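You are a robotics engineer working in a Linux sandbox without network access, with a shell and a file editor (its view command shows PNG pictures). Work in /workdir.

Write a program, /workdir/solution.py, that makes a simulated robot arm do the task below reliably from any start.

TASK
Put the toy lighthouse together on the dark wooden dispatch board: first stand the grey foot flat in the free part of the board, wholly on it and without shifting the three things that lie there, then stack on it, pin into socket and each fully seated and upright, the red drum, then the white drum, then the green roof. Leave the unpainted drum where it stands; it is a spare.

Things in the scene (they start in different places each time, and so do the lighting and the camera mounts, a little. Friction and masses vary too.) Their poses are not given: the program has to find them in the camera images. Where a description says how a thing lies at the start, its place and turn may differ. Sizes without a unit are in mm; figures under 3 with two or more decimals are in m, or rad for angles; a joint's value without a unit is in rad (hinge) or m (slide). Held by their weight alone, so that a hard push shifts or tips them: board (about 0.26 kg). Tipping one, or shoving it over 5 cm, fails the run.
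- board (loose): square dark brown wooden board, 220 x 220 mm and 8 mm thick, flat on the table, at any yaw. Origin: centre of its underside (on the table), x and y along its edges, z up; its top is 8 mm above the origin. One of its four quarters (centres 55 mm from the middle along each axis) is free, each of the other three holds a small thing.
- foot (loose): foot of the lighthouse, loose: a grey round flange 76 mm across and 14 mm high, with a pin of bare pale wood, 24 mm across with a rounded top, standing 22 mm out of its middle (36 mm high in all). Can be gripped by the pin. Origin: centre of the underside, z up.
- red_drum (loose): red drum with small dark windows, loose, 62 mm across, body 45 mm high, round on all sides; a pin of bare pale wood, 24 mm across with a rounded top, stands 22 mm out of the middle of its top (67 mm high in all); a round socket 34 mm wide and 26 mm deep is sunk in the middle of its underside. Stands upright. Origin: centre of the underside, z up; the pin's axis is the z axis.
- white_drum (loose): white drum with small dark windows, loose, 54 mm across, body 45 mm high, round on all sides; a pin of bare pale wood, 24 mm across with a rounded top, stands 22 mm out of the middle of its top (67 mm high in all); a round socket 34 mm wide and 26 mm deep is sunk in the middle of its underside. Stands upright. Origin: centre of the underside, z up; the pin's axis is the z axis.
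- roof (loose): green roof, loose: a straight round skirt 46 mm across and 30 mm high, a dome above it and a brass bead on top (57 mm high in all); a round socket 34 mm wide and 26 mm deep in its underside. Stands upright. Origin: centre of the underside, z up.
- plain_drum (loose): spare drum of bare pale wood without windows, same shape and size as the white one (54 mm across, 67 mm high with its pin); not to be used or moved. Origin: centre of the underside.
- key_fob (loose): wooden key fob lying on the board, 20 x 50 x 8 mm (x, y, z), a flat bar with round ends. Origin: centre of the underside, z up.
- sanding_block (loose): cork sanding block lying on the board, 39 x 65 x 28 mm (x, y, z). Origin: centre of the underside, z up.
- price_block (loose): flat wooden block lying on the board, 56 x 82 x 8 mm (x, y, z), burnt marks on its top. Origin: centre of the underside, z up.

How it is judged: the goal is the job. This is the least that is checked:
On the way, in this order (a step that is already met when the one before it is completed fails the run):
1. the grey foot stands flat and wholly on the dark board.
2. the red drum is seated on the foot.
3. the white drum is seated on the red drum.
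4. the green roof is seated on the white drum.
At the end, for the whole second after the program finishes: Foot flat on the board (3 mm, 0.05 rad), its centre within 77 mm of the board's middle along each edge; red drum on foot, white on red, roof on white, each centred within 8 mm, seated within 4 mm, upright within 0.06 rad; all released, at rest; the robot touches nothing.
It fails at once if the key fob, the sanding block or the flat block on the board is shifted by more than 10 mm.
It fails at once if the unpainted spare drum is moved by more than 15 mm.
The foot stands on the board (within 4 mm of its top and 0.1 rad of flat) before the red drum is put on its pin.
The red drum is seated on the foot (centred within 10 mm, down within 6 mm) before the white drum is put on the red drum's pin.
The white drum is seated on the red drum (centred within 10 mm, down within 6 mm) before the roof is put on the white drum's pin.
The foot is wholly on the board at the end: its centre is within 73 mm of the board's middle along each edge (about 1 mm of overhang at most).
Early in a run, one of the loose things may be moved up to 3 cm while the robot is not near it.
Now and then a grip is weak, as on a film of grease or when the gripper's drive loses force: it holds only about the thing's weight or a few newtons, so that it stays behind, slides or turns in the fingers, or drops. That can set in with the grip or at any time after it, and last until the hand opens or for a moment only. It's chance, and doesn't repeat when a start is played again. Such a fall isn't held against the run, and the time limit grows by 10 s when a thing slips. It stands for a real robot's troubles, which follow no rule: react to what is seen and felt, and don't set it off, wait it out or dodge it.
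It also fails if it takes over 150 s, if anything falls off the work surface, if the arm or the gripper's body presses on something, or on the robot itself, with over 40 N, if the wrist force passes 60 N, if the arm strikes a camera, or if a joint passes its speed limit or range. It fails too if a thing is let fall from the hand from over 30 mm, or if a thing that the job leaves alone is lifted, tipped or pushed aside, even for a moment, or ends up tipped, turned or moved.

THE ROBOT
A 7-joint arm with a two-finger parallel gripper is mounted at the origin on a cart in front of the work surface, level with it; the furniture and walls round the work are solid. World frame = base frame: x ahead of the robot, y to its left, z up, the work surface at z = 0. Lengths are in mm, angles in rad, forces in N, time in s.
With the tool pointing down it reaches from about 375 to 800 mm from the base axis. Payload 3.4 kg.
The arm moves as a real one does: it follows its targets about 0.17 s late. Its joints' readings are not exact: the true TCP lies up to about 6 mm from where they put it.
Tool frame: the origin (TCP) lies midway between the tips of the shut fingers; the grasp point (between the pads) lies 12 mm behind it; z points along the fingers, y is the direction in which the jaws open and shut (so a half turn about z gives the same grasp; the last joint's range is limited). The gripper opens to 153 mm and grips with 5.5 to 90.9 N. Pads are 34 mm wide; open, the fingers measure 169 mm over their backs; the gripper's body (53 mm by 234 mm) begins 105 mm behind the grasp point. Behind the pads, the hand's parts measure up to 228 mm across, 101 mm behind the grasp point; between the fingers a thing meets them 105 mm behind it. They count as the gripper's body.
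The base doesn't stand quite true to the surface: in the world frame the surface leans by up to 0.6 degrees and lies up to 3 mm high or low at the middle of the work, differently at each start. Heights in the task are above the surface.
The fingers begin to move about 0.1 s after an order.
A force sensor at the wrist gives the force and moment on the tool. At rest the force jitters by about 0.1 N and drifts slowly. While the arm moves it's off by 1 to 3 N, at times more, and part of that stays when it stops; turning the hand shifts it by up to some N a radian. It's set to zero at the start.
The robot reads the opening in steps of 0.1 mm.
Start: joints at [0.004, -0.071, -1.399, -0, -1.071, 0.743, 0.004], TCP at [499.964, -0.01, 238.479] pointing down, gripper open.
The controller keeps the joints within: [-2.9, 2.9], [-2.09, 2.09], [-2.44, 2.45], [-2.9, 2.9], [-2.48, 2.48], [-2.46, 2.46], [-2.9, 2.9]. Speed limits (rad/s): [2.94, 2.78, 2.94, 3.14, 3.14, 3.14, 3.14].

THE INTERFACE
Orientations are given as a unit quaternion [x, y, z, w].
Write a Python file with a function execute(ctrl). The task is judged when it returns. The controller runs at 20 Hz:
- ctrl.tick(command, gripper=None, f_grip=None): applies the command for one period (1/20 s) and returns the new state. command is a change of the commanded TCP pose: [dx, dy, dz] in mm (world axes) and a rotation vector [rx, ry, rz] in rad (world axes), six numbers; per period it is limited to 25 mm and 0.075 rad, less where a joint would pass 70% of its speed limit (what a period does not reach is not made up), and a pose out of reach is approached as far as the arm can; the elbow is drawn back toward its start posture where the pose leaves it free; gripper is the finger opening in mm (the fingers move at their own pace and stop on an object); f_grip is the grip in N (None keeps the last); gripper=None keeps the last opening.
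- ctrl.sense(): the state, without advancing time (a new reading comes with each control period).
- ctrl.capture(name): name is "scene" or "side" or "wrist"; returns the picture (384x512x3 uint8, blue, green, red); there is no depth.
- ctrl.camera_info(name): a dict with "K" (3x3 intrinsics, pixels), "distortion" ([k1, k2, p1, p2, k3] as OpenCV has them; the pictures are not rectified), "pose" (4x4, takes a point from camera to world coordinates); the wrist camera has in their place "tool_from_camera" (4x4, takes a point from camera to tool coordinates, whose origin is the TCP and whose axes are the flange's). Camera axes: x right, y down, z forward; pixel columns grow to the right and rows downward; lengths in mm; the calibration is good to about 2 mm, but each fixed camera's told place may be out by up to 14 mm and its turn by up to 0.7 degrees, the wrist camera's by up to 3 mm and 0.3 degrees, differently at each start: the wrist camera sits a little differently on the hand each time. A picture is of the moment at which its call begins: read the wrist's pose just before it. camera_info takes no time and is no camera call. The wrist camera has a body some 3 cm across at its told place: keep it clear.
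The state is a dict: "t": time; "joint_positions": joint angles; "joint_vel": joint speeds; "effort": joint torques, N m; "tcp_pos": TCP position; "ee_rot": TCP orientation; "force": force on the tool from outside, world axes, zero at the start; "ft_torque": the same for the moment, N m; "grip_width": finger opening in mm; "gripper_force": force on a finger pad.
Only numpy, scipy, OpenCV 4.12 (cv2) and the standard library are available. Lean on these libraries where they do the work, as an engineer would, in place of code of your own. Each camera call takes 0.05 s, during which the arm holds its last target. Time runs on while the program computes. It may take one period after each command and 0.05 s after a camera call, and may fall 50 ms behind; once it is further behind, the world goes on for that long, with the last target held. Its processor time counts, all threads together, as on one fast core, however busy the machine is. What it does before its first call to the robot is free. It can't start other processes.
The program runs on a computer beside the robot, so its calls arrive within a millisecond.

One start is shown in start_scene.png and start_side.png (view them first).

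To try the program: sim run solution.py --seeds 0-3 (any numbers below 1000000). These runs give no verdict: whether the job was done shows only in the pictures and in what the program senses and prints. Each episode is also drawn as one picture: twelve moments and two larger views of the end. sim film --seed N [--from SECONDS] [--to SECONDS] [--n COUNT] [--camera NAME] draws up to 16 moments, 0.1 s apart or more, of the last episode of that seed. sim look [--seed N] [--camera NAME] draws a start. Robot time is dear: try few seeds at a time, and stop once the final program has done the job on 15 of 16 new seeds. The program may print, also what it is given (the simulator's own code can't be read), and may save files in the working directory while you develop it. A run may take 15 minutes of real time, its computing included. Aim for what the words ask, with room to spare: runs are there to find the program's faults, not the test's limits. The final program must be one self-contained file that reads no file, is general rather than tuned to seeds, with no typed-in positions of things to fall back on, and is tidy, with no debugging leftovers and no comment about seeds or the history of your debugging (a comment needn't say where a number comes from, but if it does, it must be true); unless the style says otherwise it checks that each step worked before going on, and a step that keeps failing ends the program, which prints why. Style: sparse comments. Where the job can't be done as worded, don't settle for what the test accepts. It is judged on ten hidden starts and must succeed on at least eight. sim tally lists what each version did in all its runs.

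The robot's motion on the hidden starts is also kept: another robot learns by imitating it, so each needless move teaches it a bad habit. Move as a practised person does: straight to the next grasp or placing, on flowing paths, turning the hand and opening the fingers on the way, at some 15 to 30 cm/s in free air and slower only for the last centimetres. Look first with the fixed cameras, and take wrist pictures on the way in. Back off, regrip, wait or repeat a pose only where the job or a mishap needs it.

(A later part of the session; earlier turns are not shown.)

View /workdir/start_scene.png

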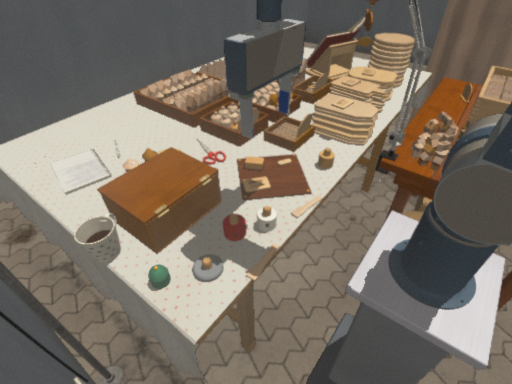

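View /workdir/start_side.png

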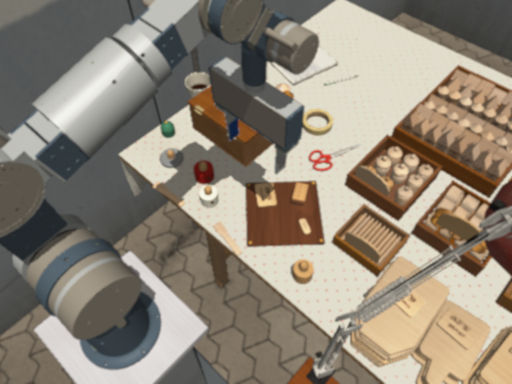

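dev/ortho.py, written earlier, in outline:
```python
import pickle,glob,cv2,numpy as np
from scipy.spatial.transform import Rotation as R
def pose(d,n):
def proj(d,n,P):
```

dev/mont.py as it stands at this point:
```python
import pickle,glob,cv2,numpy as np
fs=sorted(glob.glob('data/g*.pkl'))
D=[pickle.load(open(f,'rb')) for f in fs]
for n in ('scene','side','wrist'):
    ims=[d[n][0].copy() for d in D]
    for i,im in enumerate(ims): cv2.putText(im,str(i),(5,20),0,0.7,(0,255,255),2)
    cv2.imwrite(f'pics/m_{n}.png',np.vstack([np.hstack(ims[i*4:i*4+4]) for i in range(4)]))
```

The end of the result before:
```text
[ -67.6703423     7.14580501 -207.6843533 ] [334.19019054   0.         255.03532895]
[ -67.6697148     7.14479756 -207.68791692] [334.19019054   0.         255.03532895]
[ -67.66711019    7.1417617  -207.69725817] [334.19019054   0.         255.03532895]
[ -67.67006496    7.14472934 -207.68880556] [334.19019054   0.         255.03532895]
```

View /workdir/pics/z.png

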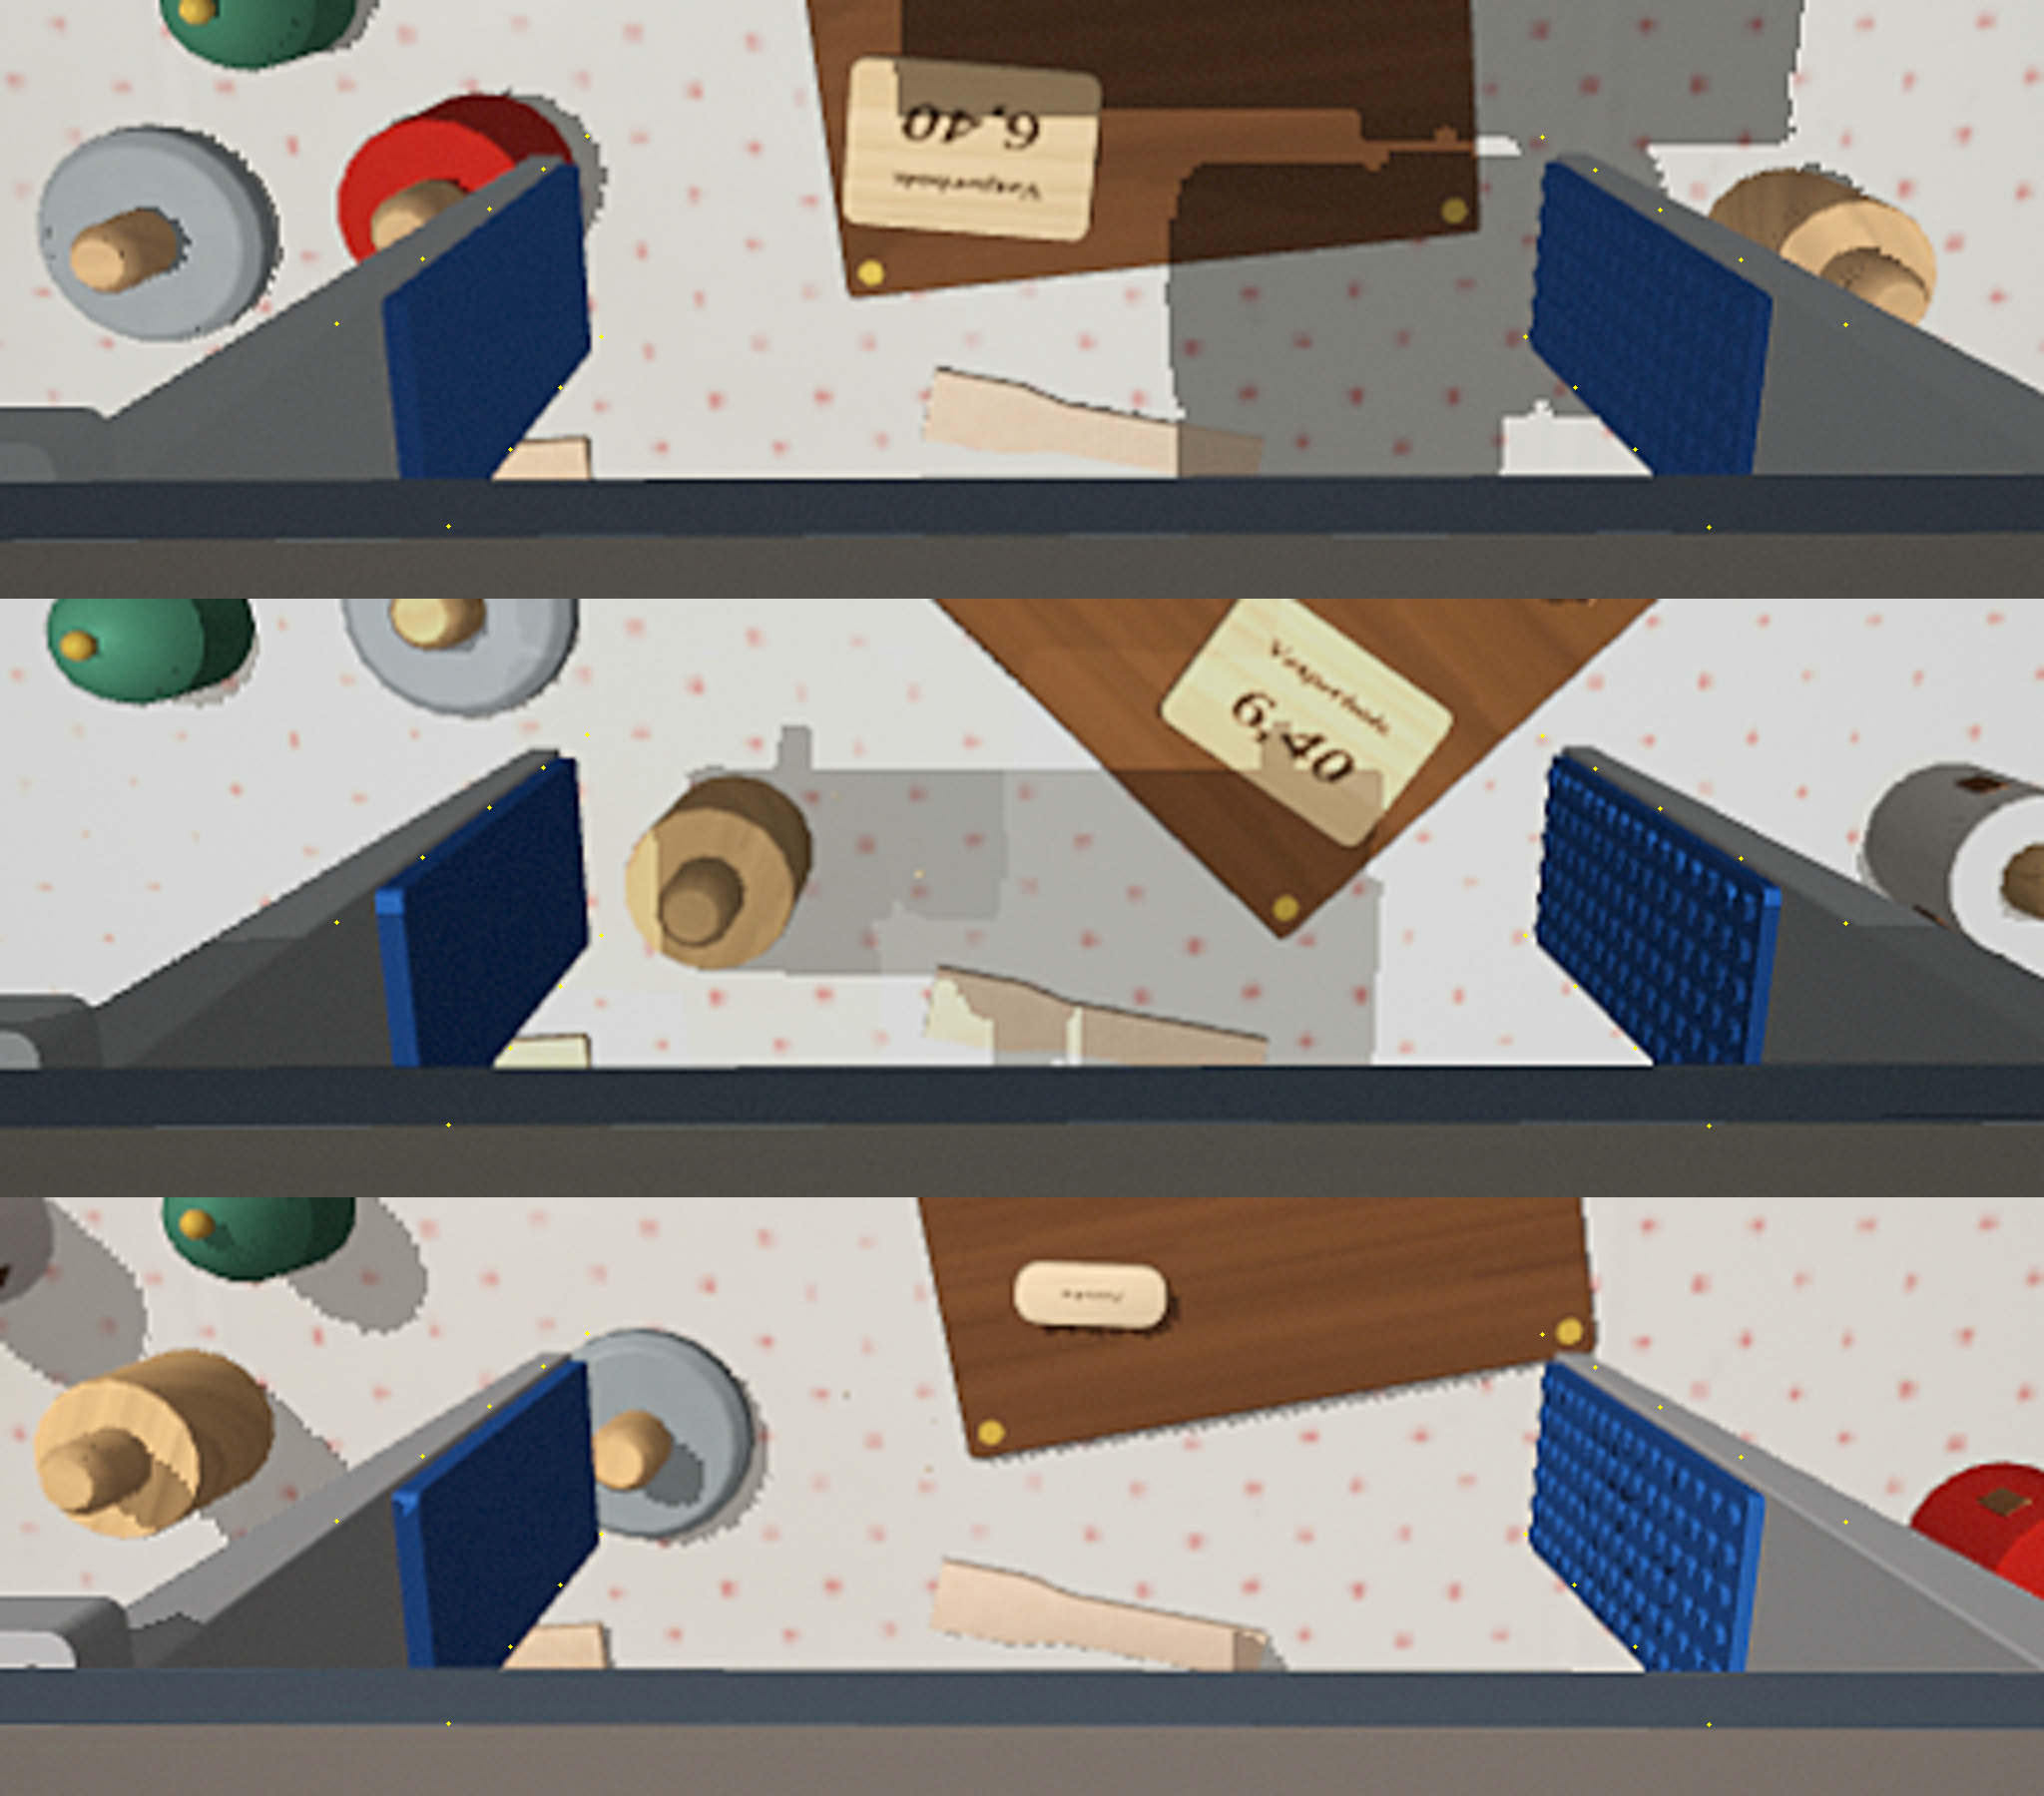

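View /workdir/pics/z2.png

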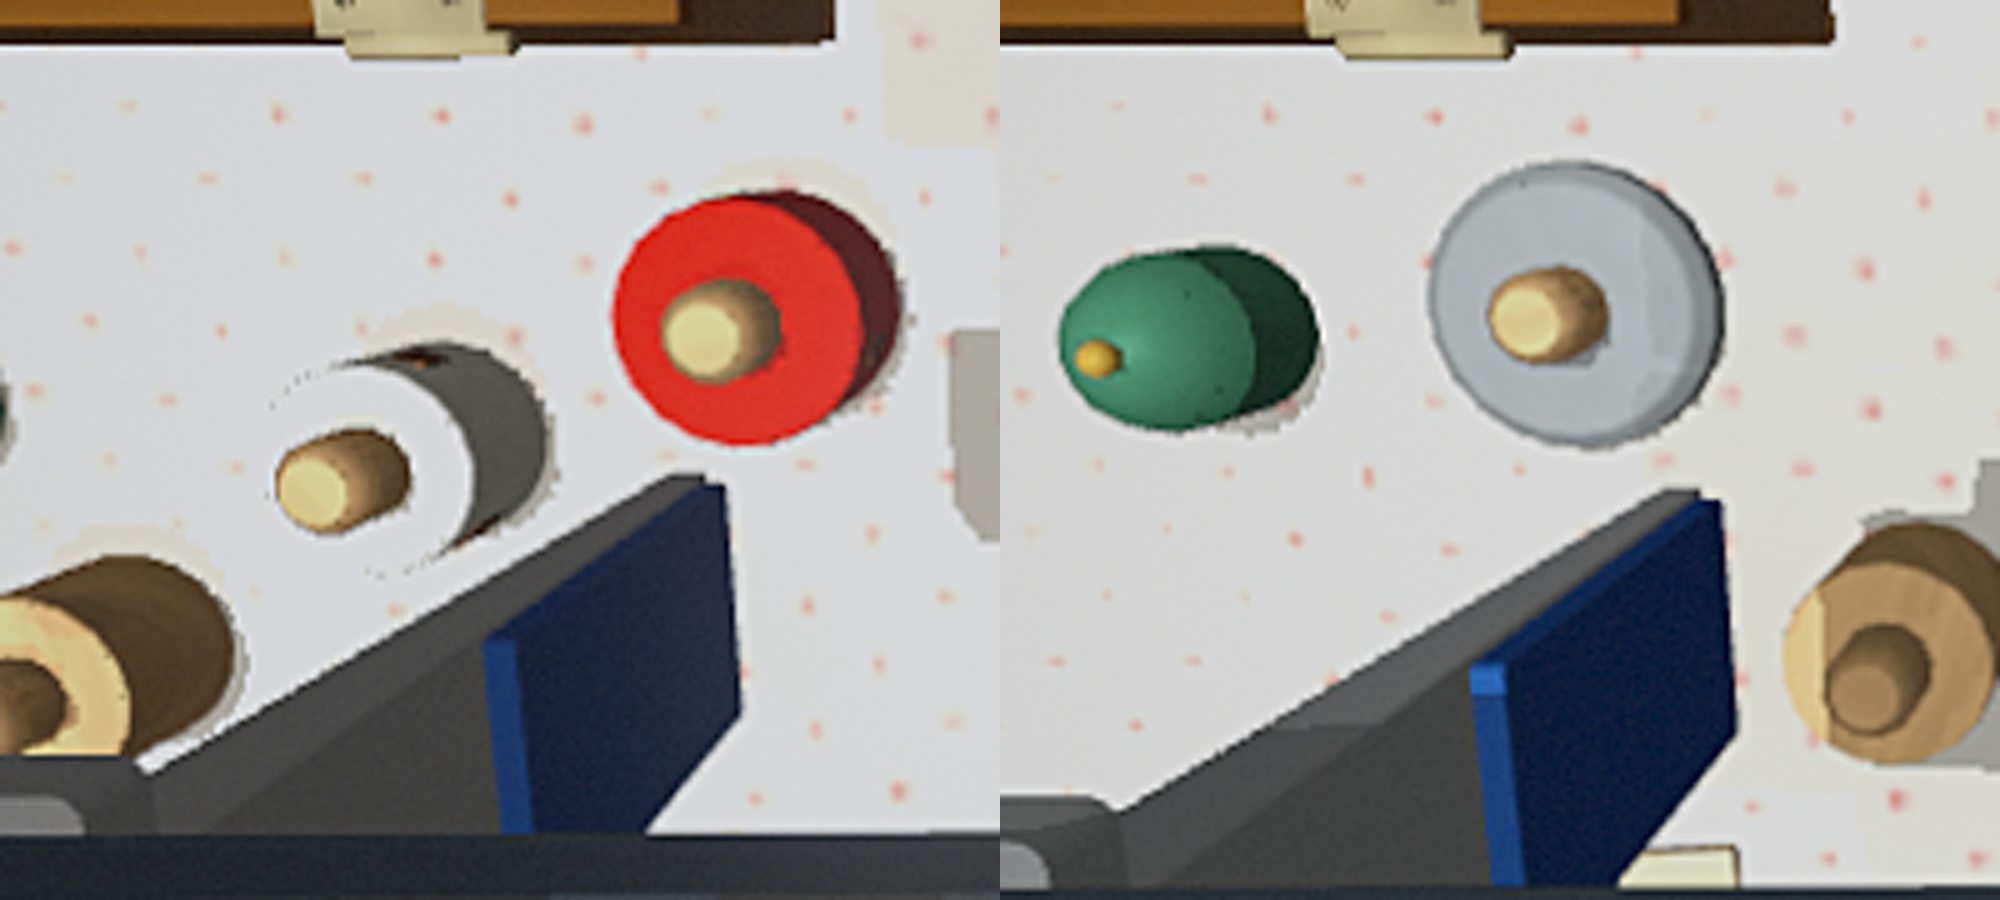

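```bash
cd /workdir; cat > dev/col.py <<'E'
import sys;sys.path.insert(0,'dev')
from ortho import *
import matplotlib
E
python3 dev/col.py 2>&1 | tail -1
cat > dev/col.py <<'E'
import sys;sys.path.insert(0,'dev')
from ortho import *
np.set_printoptions(precision=2,suppress=True,linewidth=200)
out=[]
for n in ('scene','side','wrist'):
  row=[]
  for k in (0,2,8,9,10,14):
    im=D[k][n][0].astype('f4')
    X,Y=np.meshgrid(np.arange(700,380,-8.),np.arange(400,-400,-8.),indexing='ij')
    p=proj(D[k],n,np.stack([X,Y,0*X],-1)).astype('f4');s=cv2.remap(im,p[...,0],p[...,1],1).reshape(-1,3)
    w=np.median(s[s.min(1)>np.percentile(s.min(1),75)],0);print(n,k,w)
    L=np.log(im/w+0.04);u=L[...,2]-L[...,1];v=L[...,1]-L[...,0]
    h=np.histogram2d(v.ravel(),u.ravel(),bins=300,range=[[-1.2,1.8],[-1.2,1.8]])[0]
    idx=(np.clip((v+1.2)*100,0,299).astype(int),np.clip((u+1.2)*100,0,299).astype(int))
    c=np.zeros((300,300,3),'u1');c[::50]=60;c[:,::50]=60;c[:]=0;c[20::50]=60;c[:,20::50]=60;c[idx]=D[k][n][0];row.append(c)
  out.append(np.hstack(row))
cv2.imwrite('pics/z.png',np.vstack(out))
E
python3 dev/col.py
```

View /workdir/pics/z.png

```text
ModuleNotFoundError: No module named 'matplotlib'
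scene 0 [201.41 220.08 224.41]
scene 2 [199.28 208.75 210.64]
scene 8 [216.22 231.73 230.  ]
scene 9 [229.41 232.93 233.  ]
scene 10 [204.04 218.91 223.47]
scene 14 [201.81 212.95 214.06]
side 0 [198.08 217.84 222.  ]
side 2 [231.5  238.16 238.08]
side 8 [218.66 231.94 225.  ]
side 9 [231.88 237.14 236.  ]
side 10 [190.02 208.55 214.37]
side 14 [185.4  199.14 203.41]
wrist 0 [196.48 211.98 220.67]
wrist 2 [204.97 214.29 217.87]
wrist 8 [205.25 215.07 212.69]
wrist 9 [207.71 213.58 213.13]
wrist 10 [198.22 213.   219.02]
wrist 14 [201.62 212.03 217.94]
```

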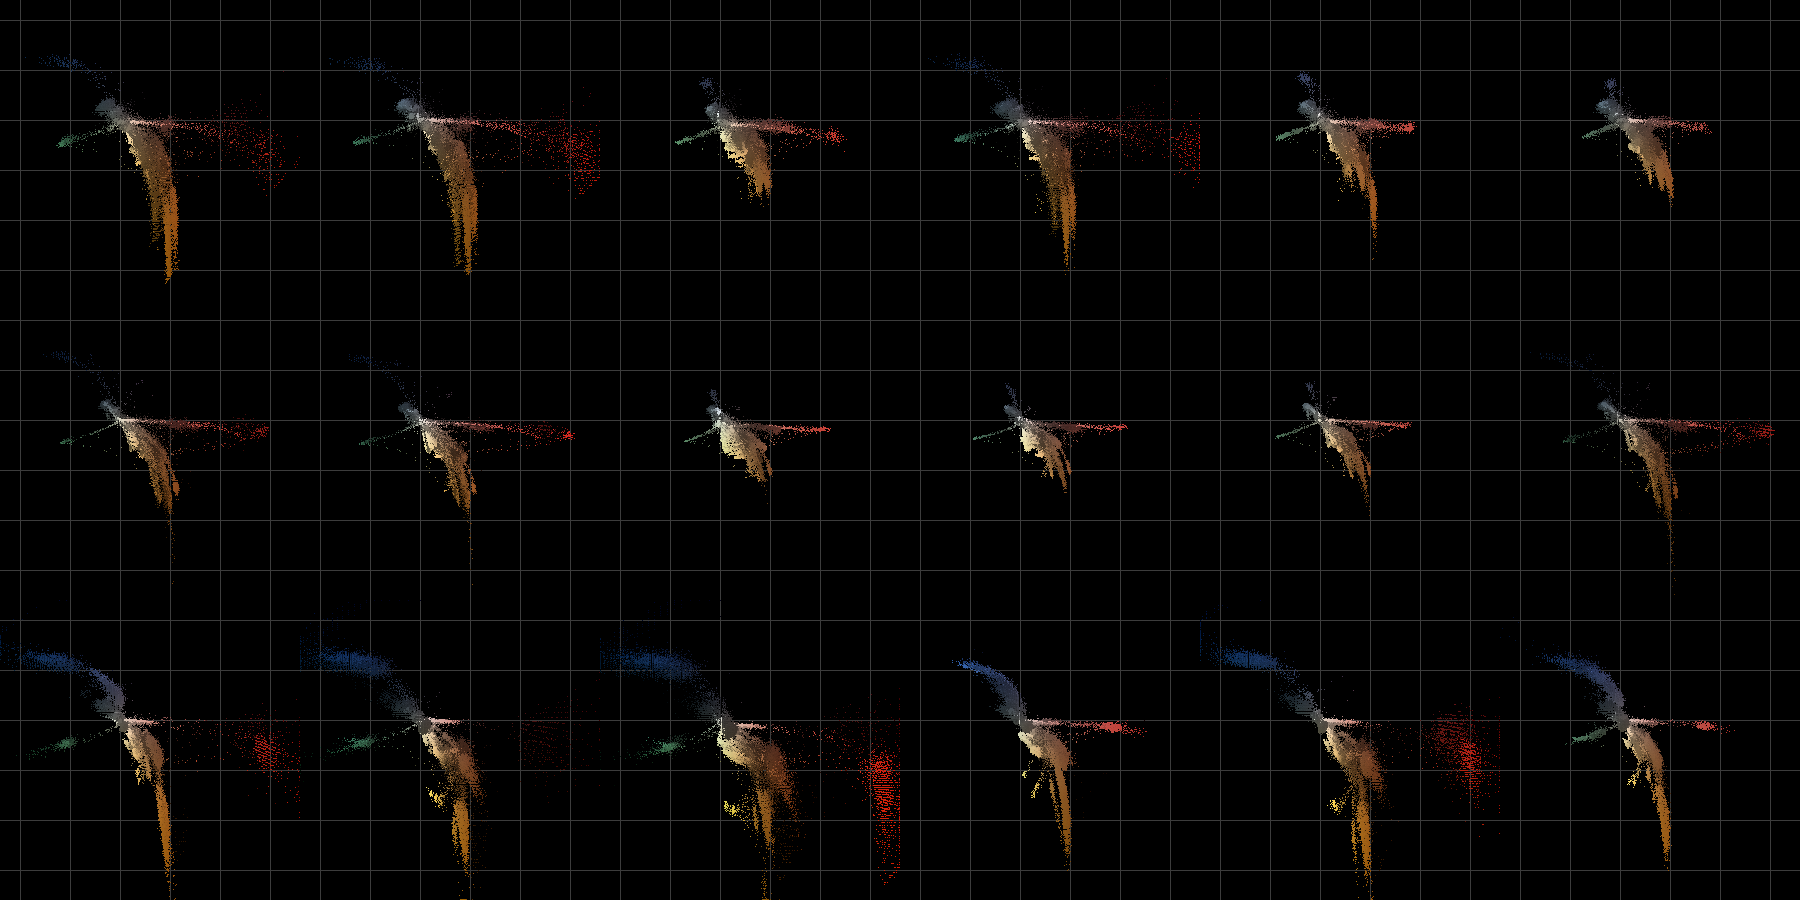

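```bash
cd /workdir; cat > dev/vis.py <<'E'
"""Stacks the toy lighthouse in the free quarter of the dispatch board. Lengths in mm."""
from collections import namedtuple

import cv2
import numpy as np
from scipy.ndimage import maximum_filter
from scipy.optimize import least_squares
from scipy.spatial.transform import Rotation

cv2.setNumThreads(1)

UP = np.array([0.0, 0.0, 1.0])
BOARD_HALF, BOARD_TOP = 110.0, 8.0


def ramp(x, zero, one):
    return np.clip((x - zero) / (one - zero), 0, 1)


def unit(v):
    return v / np.maximum(np.linalg.norm(v, axis=-1, keepdims=True), 1e-9)


def frame(position, rotvec=(0, 0, 0)):
    pose = np.eye(4)
    pose[:3, :3] = cv2.Rodrigues(np.asarray(rotvec, float))[0]
    pose[:3, 3] = position
    return pose


def apply(pose, points):
    return points @ pose[:3, :3].T + pose[:3, 3]


def lattice(*axes):
    return np.stack(np.meshgrid(*axes, indexing="ij"), -1)


def tool_pose(state):
    return frame(state["tcp_pos"], Rotation.from_quat(state["ee_rot"]).as_rotvec())


# ---------------------------------------------------------------- shapes and colours

# A shape is a list of convex solids, each a cloud of points with a colour.
Solid = namedtuple("Solid", "points colour")
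Part = namedtuple("Part", "name shape radius body height grip_width grip_height")


def turned(profile, colour):
    a = np.linspace(0, 2 * np.pi, 48, endpoint=False)
    return Solid(np.vstack([np.c_[r * np.cos(a), r * np.sin(a), np.full_like(a, z)]
                            for r, z in profile]), colour)


def cuboid(x, y, z, colour=None):
    return Solid(lattice(x, y, z).reshape(-1, 3).astype(float), colour)


def pin(z):
    return turned([(12, z), (12, z + 14), (10.5, z + 19), (7, z + 22)], "pale")


def drum(name, radius, colour):
    shape = [turned([(radius, 0), (radius, 45)], colour), pin(45)]
    return Part(name, shape, radius, 45, 67, 2 * radius, 16)


FOOT = Part("foot", [turned([(38, 0), (38, 11), (35, 14)], "neutral"), pin(14)], 38, 14, 36, 24, 17)
RED = drum("red drum", 31, "red")
WHITE = drum("white drum", 27, "neutral")
SPARE = drum("spare drum", 27, "pale")
ROOF = Part("roof", [turned([(23, 0), (23, 30), (19, 39), (12, 47), (4, 51)], "green"),
                     turned([(2, 49.6), (3.5, 51), (4, 53), (3.5, 55), (2, 56.4)], "pale")],
            23, 30, 57, 46, 12)
BOARD = [cuboid((-BOARD_HALF, BOARD_HALF), (-BOARD_HALF, BOARD_HALF), (0, BOARD_TOP), "brown")]


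def pads(opening):
    return [cuboid((-PAD[0], PAD[0]), (s * opening / 2, s * (opening / 2 + PAD[1])), (-PAD[2], 0), "blue")
            for s in (-1, 1)]
PAD = [16,3,48]


def hand_body():
    return cuboid((-28, 28), (-118, 118), (-190, -113))


def fingers(opening):
    return [Solid(np.vstack([cuboid((-19, 19), (s * (opening / 2 - 2), s * (opening / 2 + back)), (z,)).points
                             for z, back in ((2, 10), (-113, 20))]), None) for s in (-1, 1)]


def likeness(colour, tint):
    """How well a tint (log brightness, log red/green, log green/blue) fits a colour, 0 to 1."""
    u, v = tint[..., 1], tint[..., 2]
    if colour == "red":
        return ramp(u - 1.3 * v, 0.2, 0.45)
    if colour == "green":
        return ramp(u, -0.1, -0.22) * ramp(v, -0.02, 0.06)
    if colour == "blue":
        return ramp(v, -0.15, -0.3)
    if colour == "pale":
        return ramp(v, 0.07, 0.17) * ramp(v - u, -0.1, 0.02) * ramp(u, 0.48, 0.36) * ramp(u, -0.08, 0)
    if colour == "brown":
        return ramp(u, 0.12, 0.24) * ramp(v, 0.06, 0.15)
    return ramp(np.hypot(u, v), 0.24, 0.12)


# ---------------------------------------------------------------- pictures

class View:
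    """An undistorted, white-balanced picture with its camera pose and a mask of what is hidden."""

    def __init__(self, image, K, pose, white):
        self.K, self.image = K, image
        self.place(pose)
        levels = np.log(np.arange(256)[:, None, None] / white + 0.04).astype(np.float32)
        mix = np.array([[0.1, 0.1, 0.1], [0, -1, 1], [-1, 1, 0]])
        self.tint = cv2.transform(cv2.LUT(image, levels), mix)
        self.clear = np.ones(image.shape[:2], np.uint8)

    def place(self, pose):
        self.pose, self.eye = pose, pose[:3, 3]
        self.matrix = self.K @ np.linalg.inv(pose)[:3]

    def project(self, points):
        flat = cv2.perspectiveTransform(points.reshape(-1, 1, 3), self.matrix)
        return flat.reshape(points.shape[:-1] + (2,))

    def hide(self, shape, pose, margin=2):
        for solid in shape:
            hull = cv2.convexHull(self.project(apply(pose, solid.points)).round().astype(np.int32))
            cv2.fillConvexPoly(self.clear, hull, 0)
            cv2.polylines(self.clear, [hull], True, 0, 2 * margin)

    def flat(self, layer, xs, ys, z):
        """A layer of the picture as it lies on the level z, indexed [x, y]."""
        cell = np.array([[0, xs[1] - xs[0], xs[0]], [ys[1] - ys[0], 0, ys[0]], [0, 0, z], [0, 0, 1]])
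        return cv2.warpPerspective(layer, self.matrix @ cell, (len(ys), len(xs)),
                                   flags=cv2.INTER_LINEAR | cv2.WARP_INVERSE_MAP)


def sample(layer, pixels):
    return cv2.remap(layer, pixels.astype(np.float32), None, cv2.INTER_LINEAR)


Outline = namedtuple("Outline", "points normals colours")


def outline(view, shape, pose, count=48):
    """Points (in the shape's frame) and outward picture normals along the silhouettes of the solids."""
    points, normals, colours = np.zeros((0, 3)), np.zeros((0, 2)), np.zeros(0, object)
    for solid in sorted(shape, key=lambda s: -np.linalg.norm(apply(pose, s.points.mean(0)) - view.eye)):
        pixels = view.project(apply(pose, solid.points)).astype(np.float32)
        ring = cv2.convexHull(pixels, returnPoints=False).ravel()
        if len(points):
            behind = view.project(apply(pose, points))
            keep = np.array([cv2.pointPolygonTest(pixels[ring], p, True) < -2 for p in behind.tolist()])
            points, normals, colours = points[keep], normals[keep], colours[keep]
        ring = np.r_[ring, ring[0]]
        sides = np.diff(pixels[ring], axis=0)
        run = np.r_[0, np.cumsum(np.linalg.norm(sides, axis=1))]
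        n = int(min(count, run[-1] / 2))
        at = (np.arange(n) + 0.5) * run[-1] / n
        side = np.searchsorted(run, at) - 1
        points = np.r_[points, np.column_stack([np.interp(at, run, c) for c in solid.points[ring].T])]
        normals = np.r_[normals, unit(sides[side, ::-1] * (1, -1))]
        colours = np.r_[colours, np.full(n, solid.colour, object)]
    return Outline(points, normals, colours)


def colour_fit(colours, tints):
    fit = np.zeros(tints.shape[:-1], np.float32)
    for colour in set(colours):
        fit[colours == colour] = likeness(colour, tints[colours == colour])
    return fit


def match(view, shape, pose, shifts, slack):
    """Score, 0 to 1, of the shape at each shift: its colour inside the outline and an edge across it."""
    line = outline(view, shape, pose, 32)
    pixels = view.project(apply(pose, line.points)[:, None] + shifts)
    reach = max(1.3, slack * view.K[0, 0] / np.linalg.norm(pose[:3, 3] - view.eye))
    inside, outside = (sample(view.tint, pixels + s * reach * line.normals[:, None]) for s in (-1, 1))
    edge = np.tanh(np.linalg.norm(inside - outside, axis=-1) / 0.15)
    score = colour_fit(line.colours, inside) * (0.25 + 0.75 * edge)
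    return np.where(sample(view.clear, pixels), score, 0.3).mean(0)


def search(view, shape, pose, span, step=3.0):
    """The best level shift of the shape within span, and its score."""
    offsets = np.arange(-(span // step), span // step + 1) * step
    shifts = lattice(offsets, offsets, [0]).reshape(-1, 3)
    shifts = shifts[np.linalg.norm(shifts, axis=1) <= span]
    scores = match(view, shape, pose, shifts, 0.8 * step)
    return frame(shifts[scores.argmax()]) @ pose, float(scores.max())


def find_edges(view, line, pixels, reach):
    """Offset along each normal to the likeliest edge, and its weight."""
    offsets = np.arange(-reach - 2, reach + 2.1, 0.5)
    probes = pixels[:, None] + offsets[:, None] * line.normals[:, None]
    colour, tint = sample(view.image, probes).astype(np.float32), sample(view.tint, probes)
    slope = np.linalg.norm(colour[:, 6:-2] - colour[:, 2:-6], axis=-1)
    change = np.tanh(np.linalg.norm(tint[:, 8:] - tint[:, :-8], axis=-1) / 0.25)
    weight = change * (0.1 + 0.9 * colour_fit(line.colours, tint[:, :-8])) * np.minimum(slope / 20, 1)
    offsets, rows = offsets[4:-4], np.arange(len(pixels))
    peaks = (slope == maximum_filter(slope, (1, 3))) & (np.abs(offsets) < reach)
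    merit = peaks * weight * slope ** 0.25 * (1 - 0.4 * (offsets / reach) ** 2)
    best = merit.argmax(1).clip(1, len(offsets) - 2)
    near = (best[:, None] + np.arange(-2, 3)).clip(0, len(offsets) - 1)
    mass = np.maximum(slope[rows[:, None], near] - 0.6 * slope[rows, best, None], 0) + 1e-6
    seen = sample(view.clear, probes[:, 2:-2]).all(1)
    return (mass * offsets[near]).sum(1) / mass.sum(1), (weight * peaks)[rows, best] * seen, seen


Fit = namedtuple("Fit", "pose support seen")


def refine(view, shape, pose, sigma, reaches=(4, 2.5), count=48):
    """Fits the outline to the edges; sigma is the prior spread of the shift and the turn (0: fixed)."""
    sigma = np.asarray(sigma, float)
    free = sigma > 0

    def moved(x):
        change = np.zeros(6)
        change[free] = x * sigma[free]
        result = frame(pose[:3, 3] + change[:3], change[3:])
        result[:3, :3] = result[:3, :3] @ pose[:3, :3]
        return result

    def gaps(x):
        return ((view.project(apply(moved(x), line.points)) - pixels) * line.normals).sum(1) - offset

    x = np.zeros(free.sum())
    for reach in reaches:
        line = outline(view, shape, moved(x), count)
        pixels = view.project(apply(moved(x), line.points))
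        offset, weight, seen = find_edges(view, line, pixels, reach)
        x = least_squares(lambda x: np.r_[weight * gaps(x), 0.5 * x], x, loss="soft_l1",
                          f_scale=0.1 * reach, ftol=1e-3, max_nfev=12).x
    support = ((np.abs(gaps(x)) < 1) & (weight > 0.25)).sum() / max(seen.sum(), 1)
    return Fit(moved(x), support, seen.mean())


class Camera:
    def __init__(self, info):
        self.K = np.array(info["K"], float)
        self.pose = np.array(info["pose"] if "pose" in info else info["tool_from_camera"], float)
        self.maps = cv2.initUndistortRectifyMap(self.K, np.array(info["distortion"], float), None,
                                                self.K, (512, 384), cv2.CV_16SC2)

    def view(self, picture, base=np.eye(4)):
        image = cv2.remap(picture, *self.maps, cv2.INTER_LINEAR, borderMode=cv2.BORDER_REPLICATE)
        pixels = image[::8, ::8].reshape(-1, 3)
        cloth = pixels[np.argsort(pixels.min(1))[-len(pixels) // 12:]]
        return View(image, self.K, base @ self.pose, np.median(cloth, 0))
E
cat > dev/common.py <<'E'
import sys,pickle,glob,time;sys.path.insert(0,'dev');sys.path.insert(0,'.')
import numpy as np,cv2
np.set_printoptions(precision=2,suppress=True,linewidth=200)
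def starts(): return [pickle.load(open(f,'rb')) for f in sorted(glob.glob('data/g*.pkl'))]
def draw(V,view,shape,pose,im,s=1,o=(0,0),col=(0,255,255)):
    l=V.outline(view,shape,pose,60)
    for p in view.project(V.apply(pose,l.points)):
        cv2.circle(im,(int((p[0]+.5-o[0])*s),int((p[1]+.5-o[1])*s)),1 if s>2 else 0,col,-1)
def crop(V,view,shape,pose,half=50,size=400,txt=''):
    c=view.project(V.apply(pose,np.vstack([s.points for s in shape]).mean(0)[None]))[0].round().astype(int)-half
    im=cv2.warpAffine(view.image,np.array([[1.,0,-c[0]],[0,1,-c[1]]]),(2*half,2*half))
    im=cv2.resize(im,(size,size),interpolation=cv2.INTER_CUBIC);draw(V,view,shape,pose,im,size/2/half,c,(255,0,255))
    cv2.putText(im,txt,(3,14),0,.5,(0,0,0),3);cv2.putText(im,txt,(3,14),0,.5,(0,255,255),1);return im
def tile(ims,n):
    ims=ims+[ims[0]*0]*(-len(ims)%n);return np.vstack([np.hstack(ims[i:i+n]) for i in range(0,len(ims),n)])
E
cat > dev/t_pad.py <<'E'
from common import *
import vis as V
from scipy.optimize import least_squares
D=starts()
views=[]
for d in D:
    c=V.Camera(d['wrist'][1]);v=c.view(d['wrist'][0]);v.hide([V.hand_body()],np.eye(4));views.append(v)
def run(P,show=False):
    V.PAD[:]=P;tot=0;ims=[];ts=[]
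    for v,d in zip(views,D):
        sh=V.pads(d['state']['grip_width'])
        t=time.process_time();f=V.refine(v,sh,np.eye(4),(4,4,4,0,0,.005),(9,4,2.5));t=time.process_time()-t
        l=V.outline(v,sh,f.pose);px=v.project(V.apply(f.pose,l.points));o,w,s=V.find_edges(v,l,px,3)
        tot+=(np.minimum(o**2,2)*w).sum()/w.sum();ts.append(f.pose[:3,3])
        if show:
            print(f.pose[:3,3],f.pose[1,0]*57.3,f.support,f.seen,t)
            ims+=[crop(V,v,[s],f.pose) for s in sh]
    if show: cv2.imwrite('pics/z.png',tile(ims[:16],4))
    return tot/16,np.mean(ts,0),np.std(ts,0)
P=[16,3,48]
for it in range(2):
  for i in range(3):
    c=[P[i]+x for x in (-1.5,-1,-.5,0,.5,1,1.5)];r=[run(P[:i]+[x]+P[i+1:])[0] for x in c];P[i]=c[np.argmin(r)];print(P,np.array(r))
print(run(P,True))
E
python3 dev/t_pad.py
```

View /workdir/pics/z.png

```text
[17.5, 3, 48] [0.14 0.13 0.15 0.15 0.14 0.12 0.12]
[17.5, 3.5, 48] [0.18 0.16 0.13 0.12 0.12 0.13 0.16]
[17.5, 3.5, 49] [0.12 0.13 0.12 0.12 0.11 0.1  0.1 ]
[17.5, 3.5, 49] [0.11 0.11 0.11 0.1  0.11 0.12 0.11]
[17.5, 3.5, 49] [0.14 0.14 0.11 0.1  0.14 0.21 0.2 ]
[17.5, 3.5, 49] [0.12 0.12 0.11 0.1  0.1  0.13 0.14]
[ 3.74  3.33 -2.68] -0.15657424714758905 0.875 0.5 0.0079910700000001
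[ 4.37  0.61 -3.12] -0.09629397672324713 0.851063829787234 0.4895833333333333 0.00761264900000036
[ 4.82  0.59 -2.08] 0.29276160045107164 0.8695652173913043 0.4791666666666667 0.0074979790000000435
[ 2.64  1.35 -3.76] 0.005945982430666344 0.7959183673469388 0.5104166666666666 0.006927387999999368
[ 0.45  0.47 -1.3 ] 0.24936381000337254 0.8301886792452831 0.5520833333333334 0.007740458999999866
[ 1.85  1.25 -0.29] -0.12654313906675557 0.8461538461538461 0.5416666666666666 0.008788721000000166
[ 2.77  0.45 -4.7 ] 0.0015523125181807812 0.8958333333333334 0.5 0.006965737999999888
[ 2.89  1.91 -3.25] -0.032486212637440746 0.8571428571428571 0.5104166666666666 0.007305308000000288
[ 3.42  2.04 -3.19] 0.3162733414987216 0.8775510204081632 0.5104166666666666 0.007392337999999832
[ 2.08  0.86 -5.35] -0.2961466063834786 0.6041666666666666 0.5 0.008045228999999487
[ 4.34  3.27 -0.87] -0.012619824208407638 0.8541666666666666 0.5 0.007819168999999349
[ 4.46 -0.   -1.34] 0.6310583971321178 0.8541666666666666 0.5 0.007492118000000048
[ 1.79  1.67 -4.32] 0.08582341579308474 0.86 0.5208333333333334 0.006832807999999524
[ 2.55 -0.51 -3.77] 0.21453494955125998 0.8163265306122449 0.5104166666666666 0.007280798000000033
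[ 3.86  0.68 -2.69] 0.05485068364015787 0.7083333333333334 0.5 0.006493096999999892
[ 2.28  4.1  -4.27] 0.11796095622843002 0.8775510204081632 0.5104166666666666 0.008386899999999642
(np.float64(0.09752655570681339), array([ 3.02,  1.38, -2.94]), array([1.16, 1.24, 1.41]))
```

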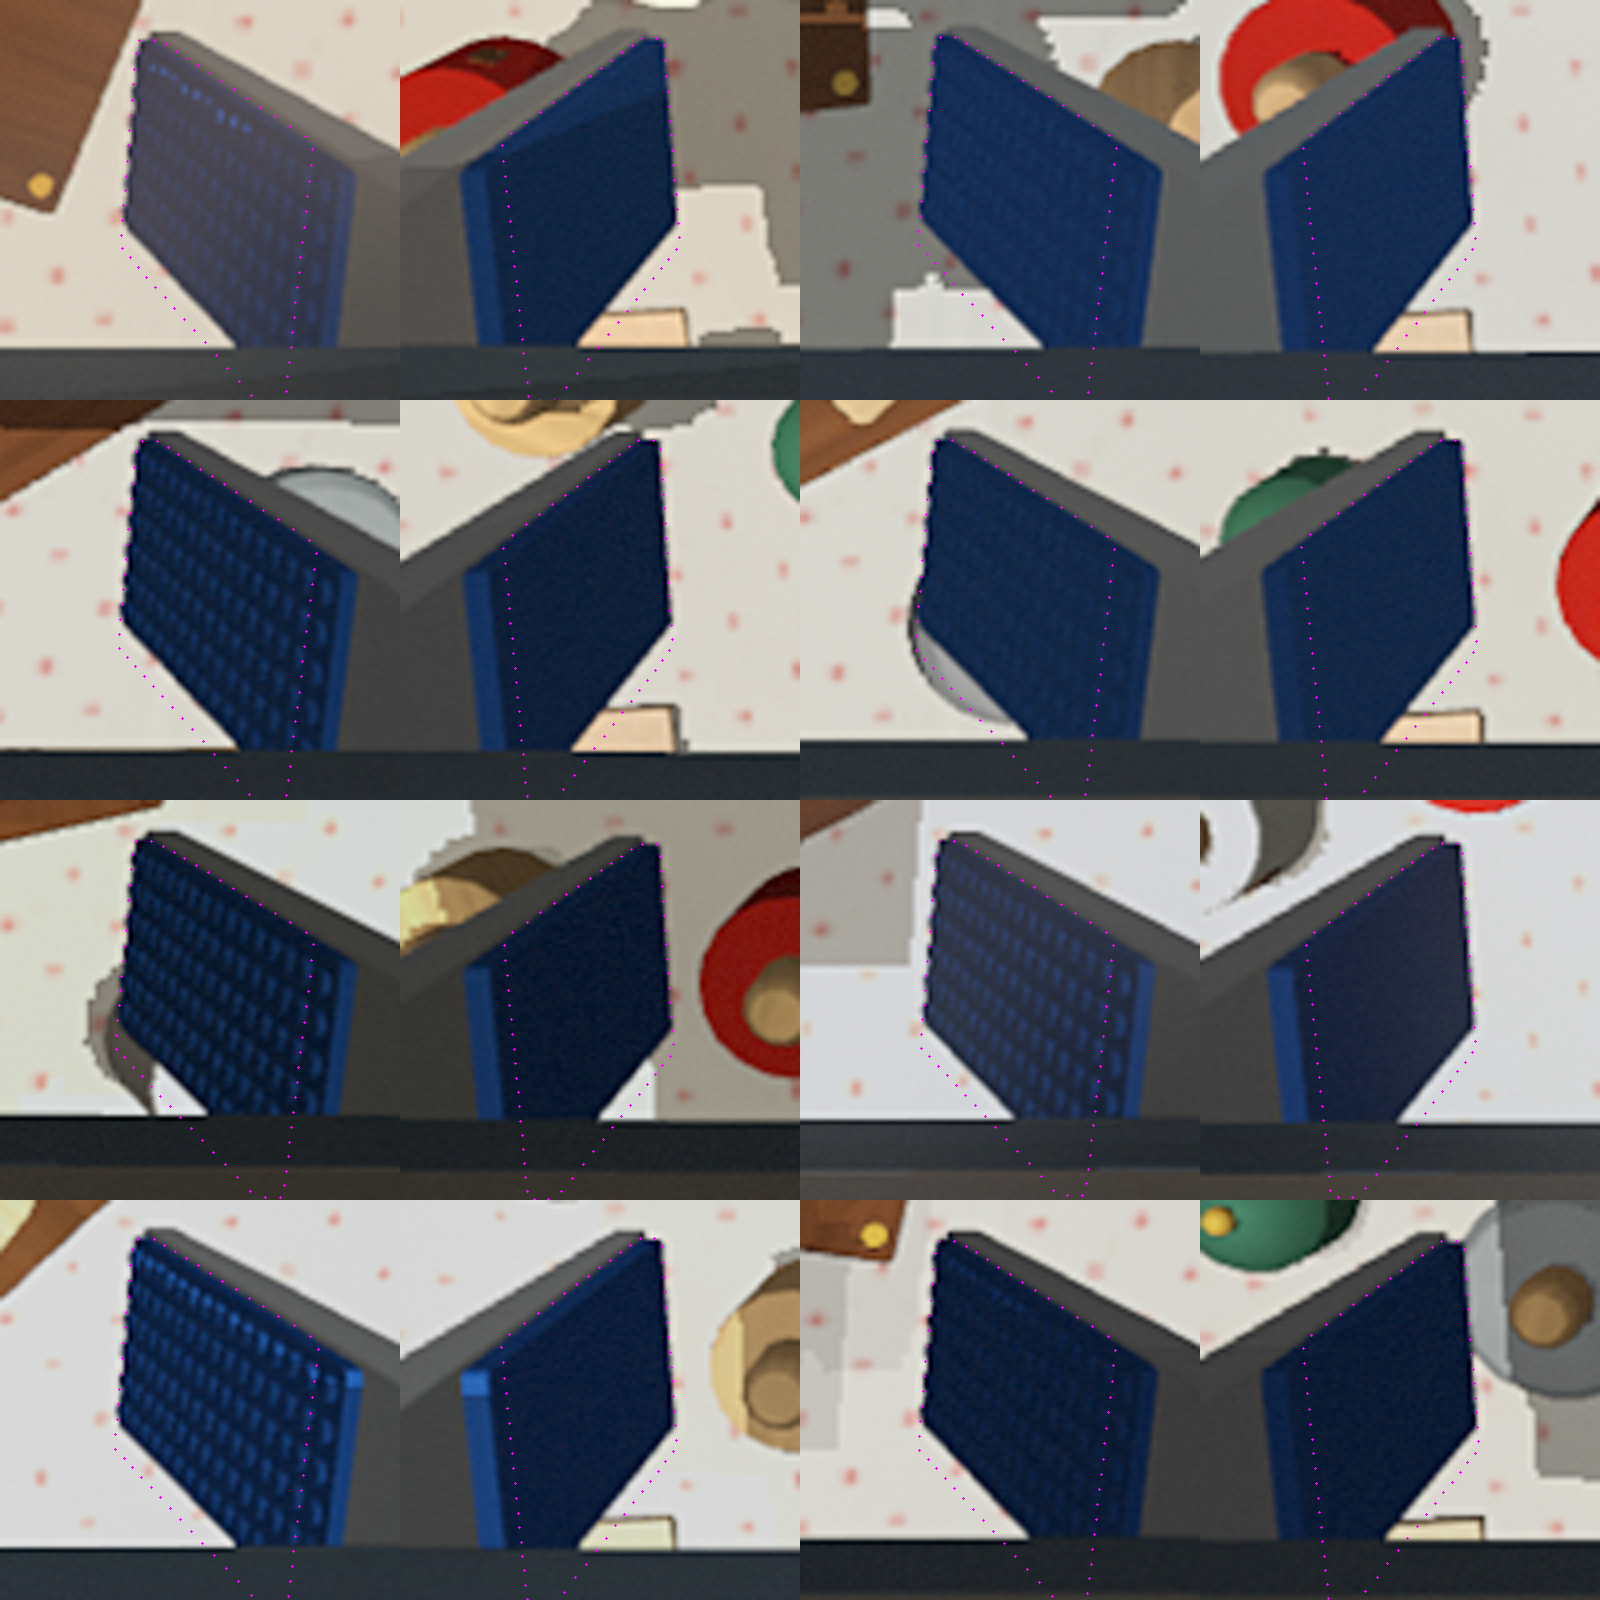

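```bash
cd /workdir; sed -i 's/cuboid((-28, 28), (-118, 118), (-190, -113))/cuboid((-21, 21), (-118, 118), (-170, -117))/' dev/vis.py; sed -i 's/^P=\[16,3,48\]/P=[15.5,3.5,54]/' dev/t_pad.py; python3 dev/t_pad.py
```

View /workdir/pics/z.png

```text
[15.5, 3.5, 54] [0.43 0.65 0.39 0.2  0.47 0.58 0.33]
[15.5, 3.0, 54] [0.46 0.26 0.19 0.2  0.35 0.59 0.69]
[15.5, 3.0, 54] [0.24 0.22 0.2  0.19 0.21 0.22 0.26]
[15.5, 3.0, 54] [0.4  0.59 0.52 0.19 0.33 0.58 0.35]
[15.5, 3.0, 54] [0.6  0.46 0.26 0.19 0.2  0.35 0.59]
[15.5, 3.0, 54] [0.24 0.22 0.2  0.19 0.21 0.22 0.26]
[ 1.46  2.08 -6.32] 0.6094383526653352 0.8666666666666667 0.78125 0.008928830000000332
[ 2.07  0.63 -3.12] -0.1564341328766404 0.7922077922077922 0.8020833333333334 0.008292660000000396
[ 2.52  0.5  -2.62] 0.2971342878729761 0.8947368421052632 0.7916666666666666 0.007925099999999574
[ 0.35  1.31 -3.87] -0.02176779103019875 0.7435897435897436 0.8125 0.0075893090000000996
[-1.83  0.36 -1.85] 0.27047240181369653 0.8333333333333334 0.875 0.007738708999999844
[-0.48 -0.01 -3.53] 0.580638186581637 0.8625 0.8333333333333334 0.00775430900000007
[ 0.49  0.39 -4.99] -0.023056242560511735 0.9230769230769231 0.8125 0.007946909000000169
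[ 0.54  0.78 -6.5 ] 0.5593239432536494 0.868421052631579 0.7916666666666666 0.009513160999999215
[ 1.07  0.91 -6.35] 0.9244450045894308 0.9210526315789473 0.7916666666666666 0.00947894100000024
[-0.03  0.14 -3.28] -0.05169206124310009 0.6625 0.8333333333333334 0.008561959999999758
[ 1.96  2.08 -4.3 ] 0.619106477283252 0.868421052631579 0.7916666666666666 0.008449230000000085
[ 2.15 -1.08 -4.63] 1.14753530644179 0.7894736842105263 0.7916666666666666 0.010114191999999633
[-0.47  1.66 -4.58] 0.03329397572768853 0.925 0.8333333333333334 0.007113828000000488
[ 0.31 -0.53 -4.08] 0.17651101556334778 0.810126582278481 0.8229166666666666 0.00635646699999981
[ 1.55  0.18 -4.23] 0.3021540189383916 0.7922077922077922 0.8020833333333334 0.007766378999999546
[ 0.06  2.77 -7.7 ] 0.7497178139629386 0.868421052631579 0.7916666666666666 0.008818481000000489
(np.float64(0.1926665041395007), array([ 0.73,  0.76, -4.5 ]), array([1.14, 0.98, 1.52]))
```

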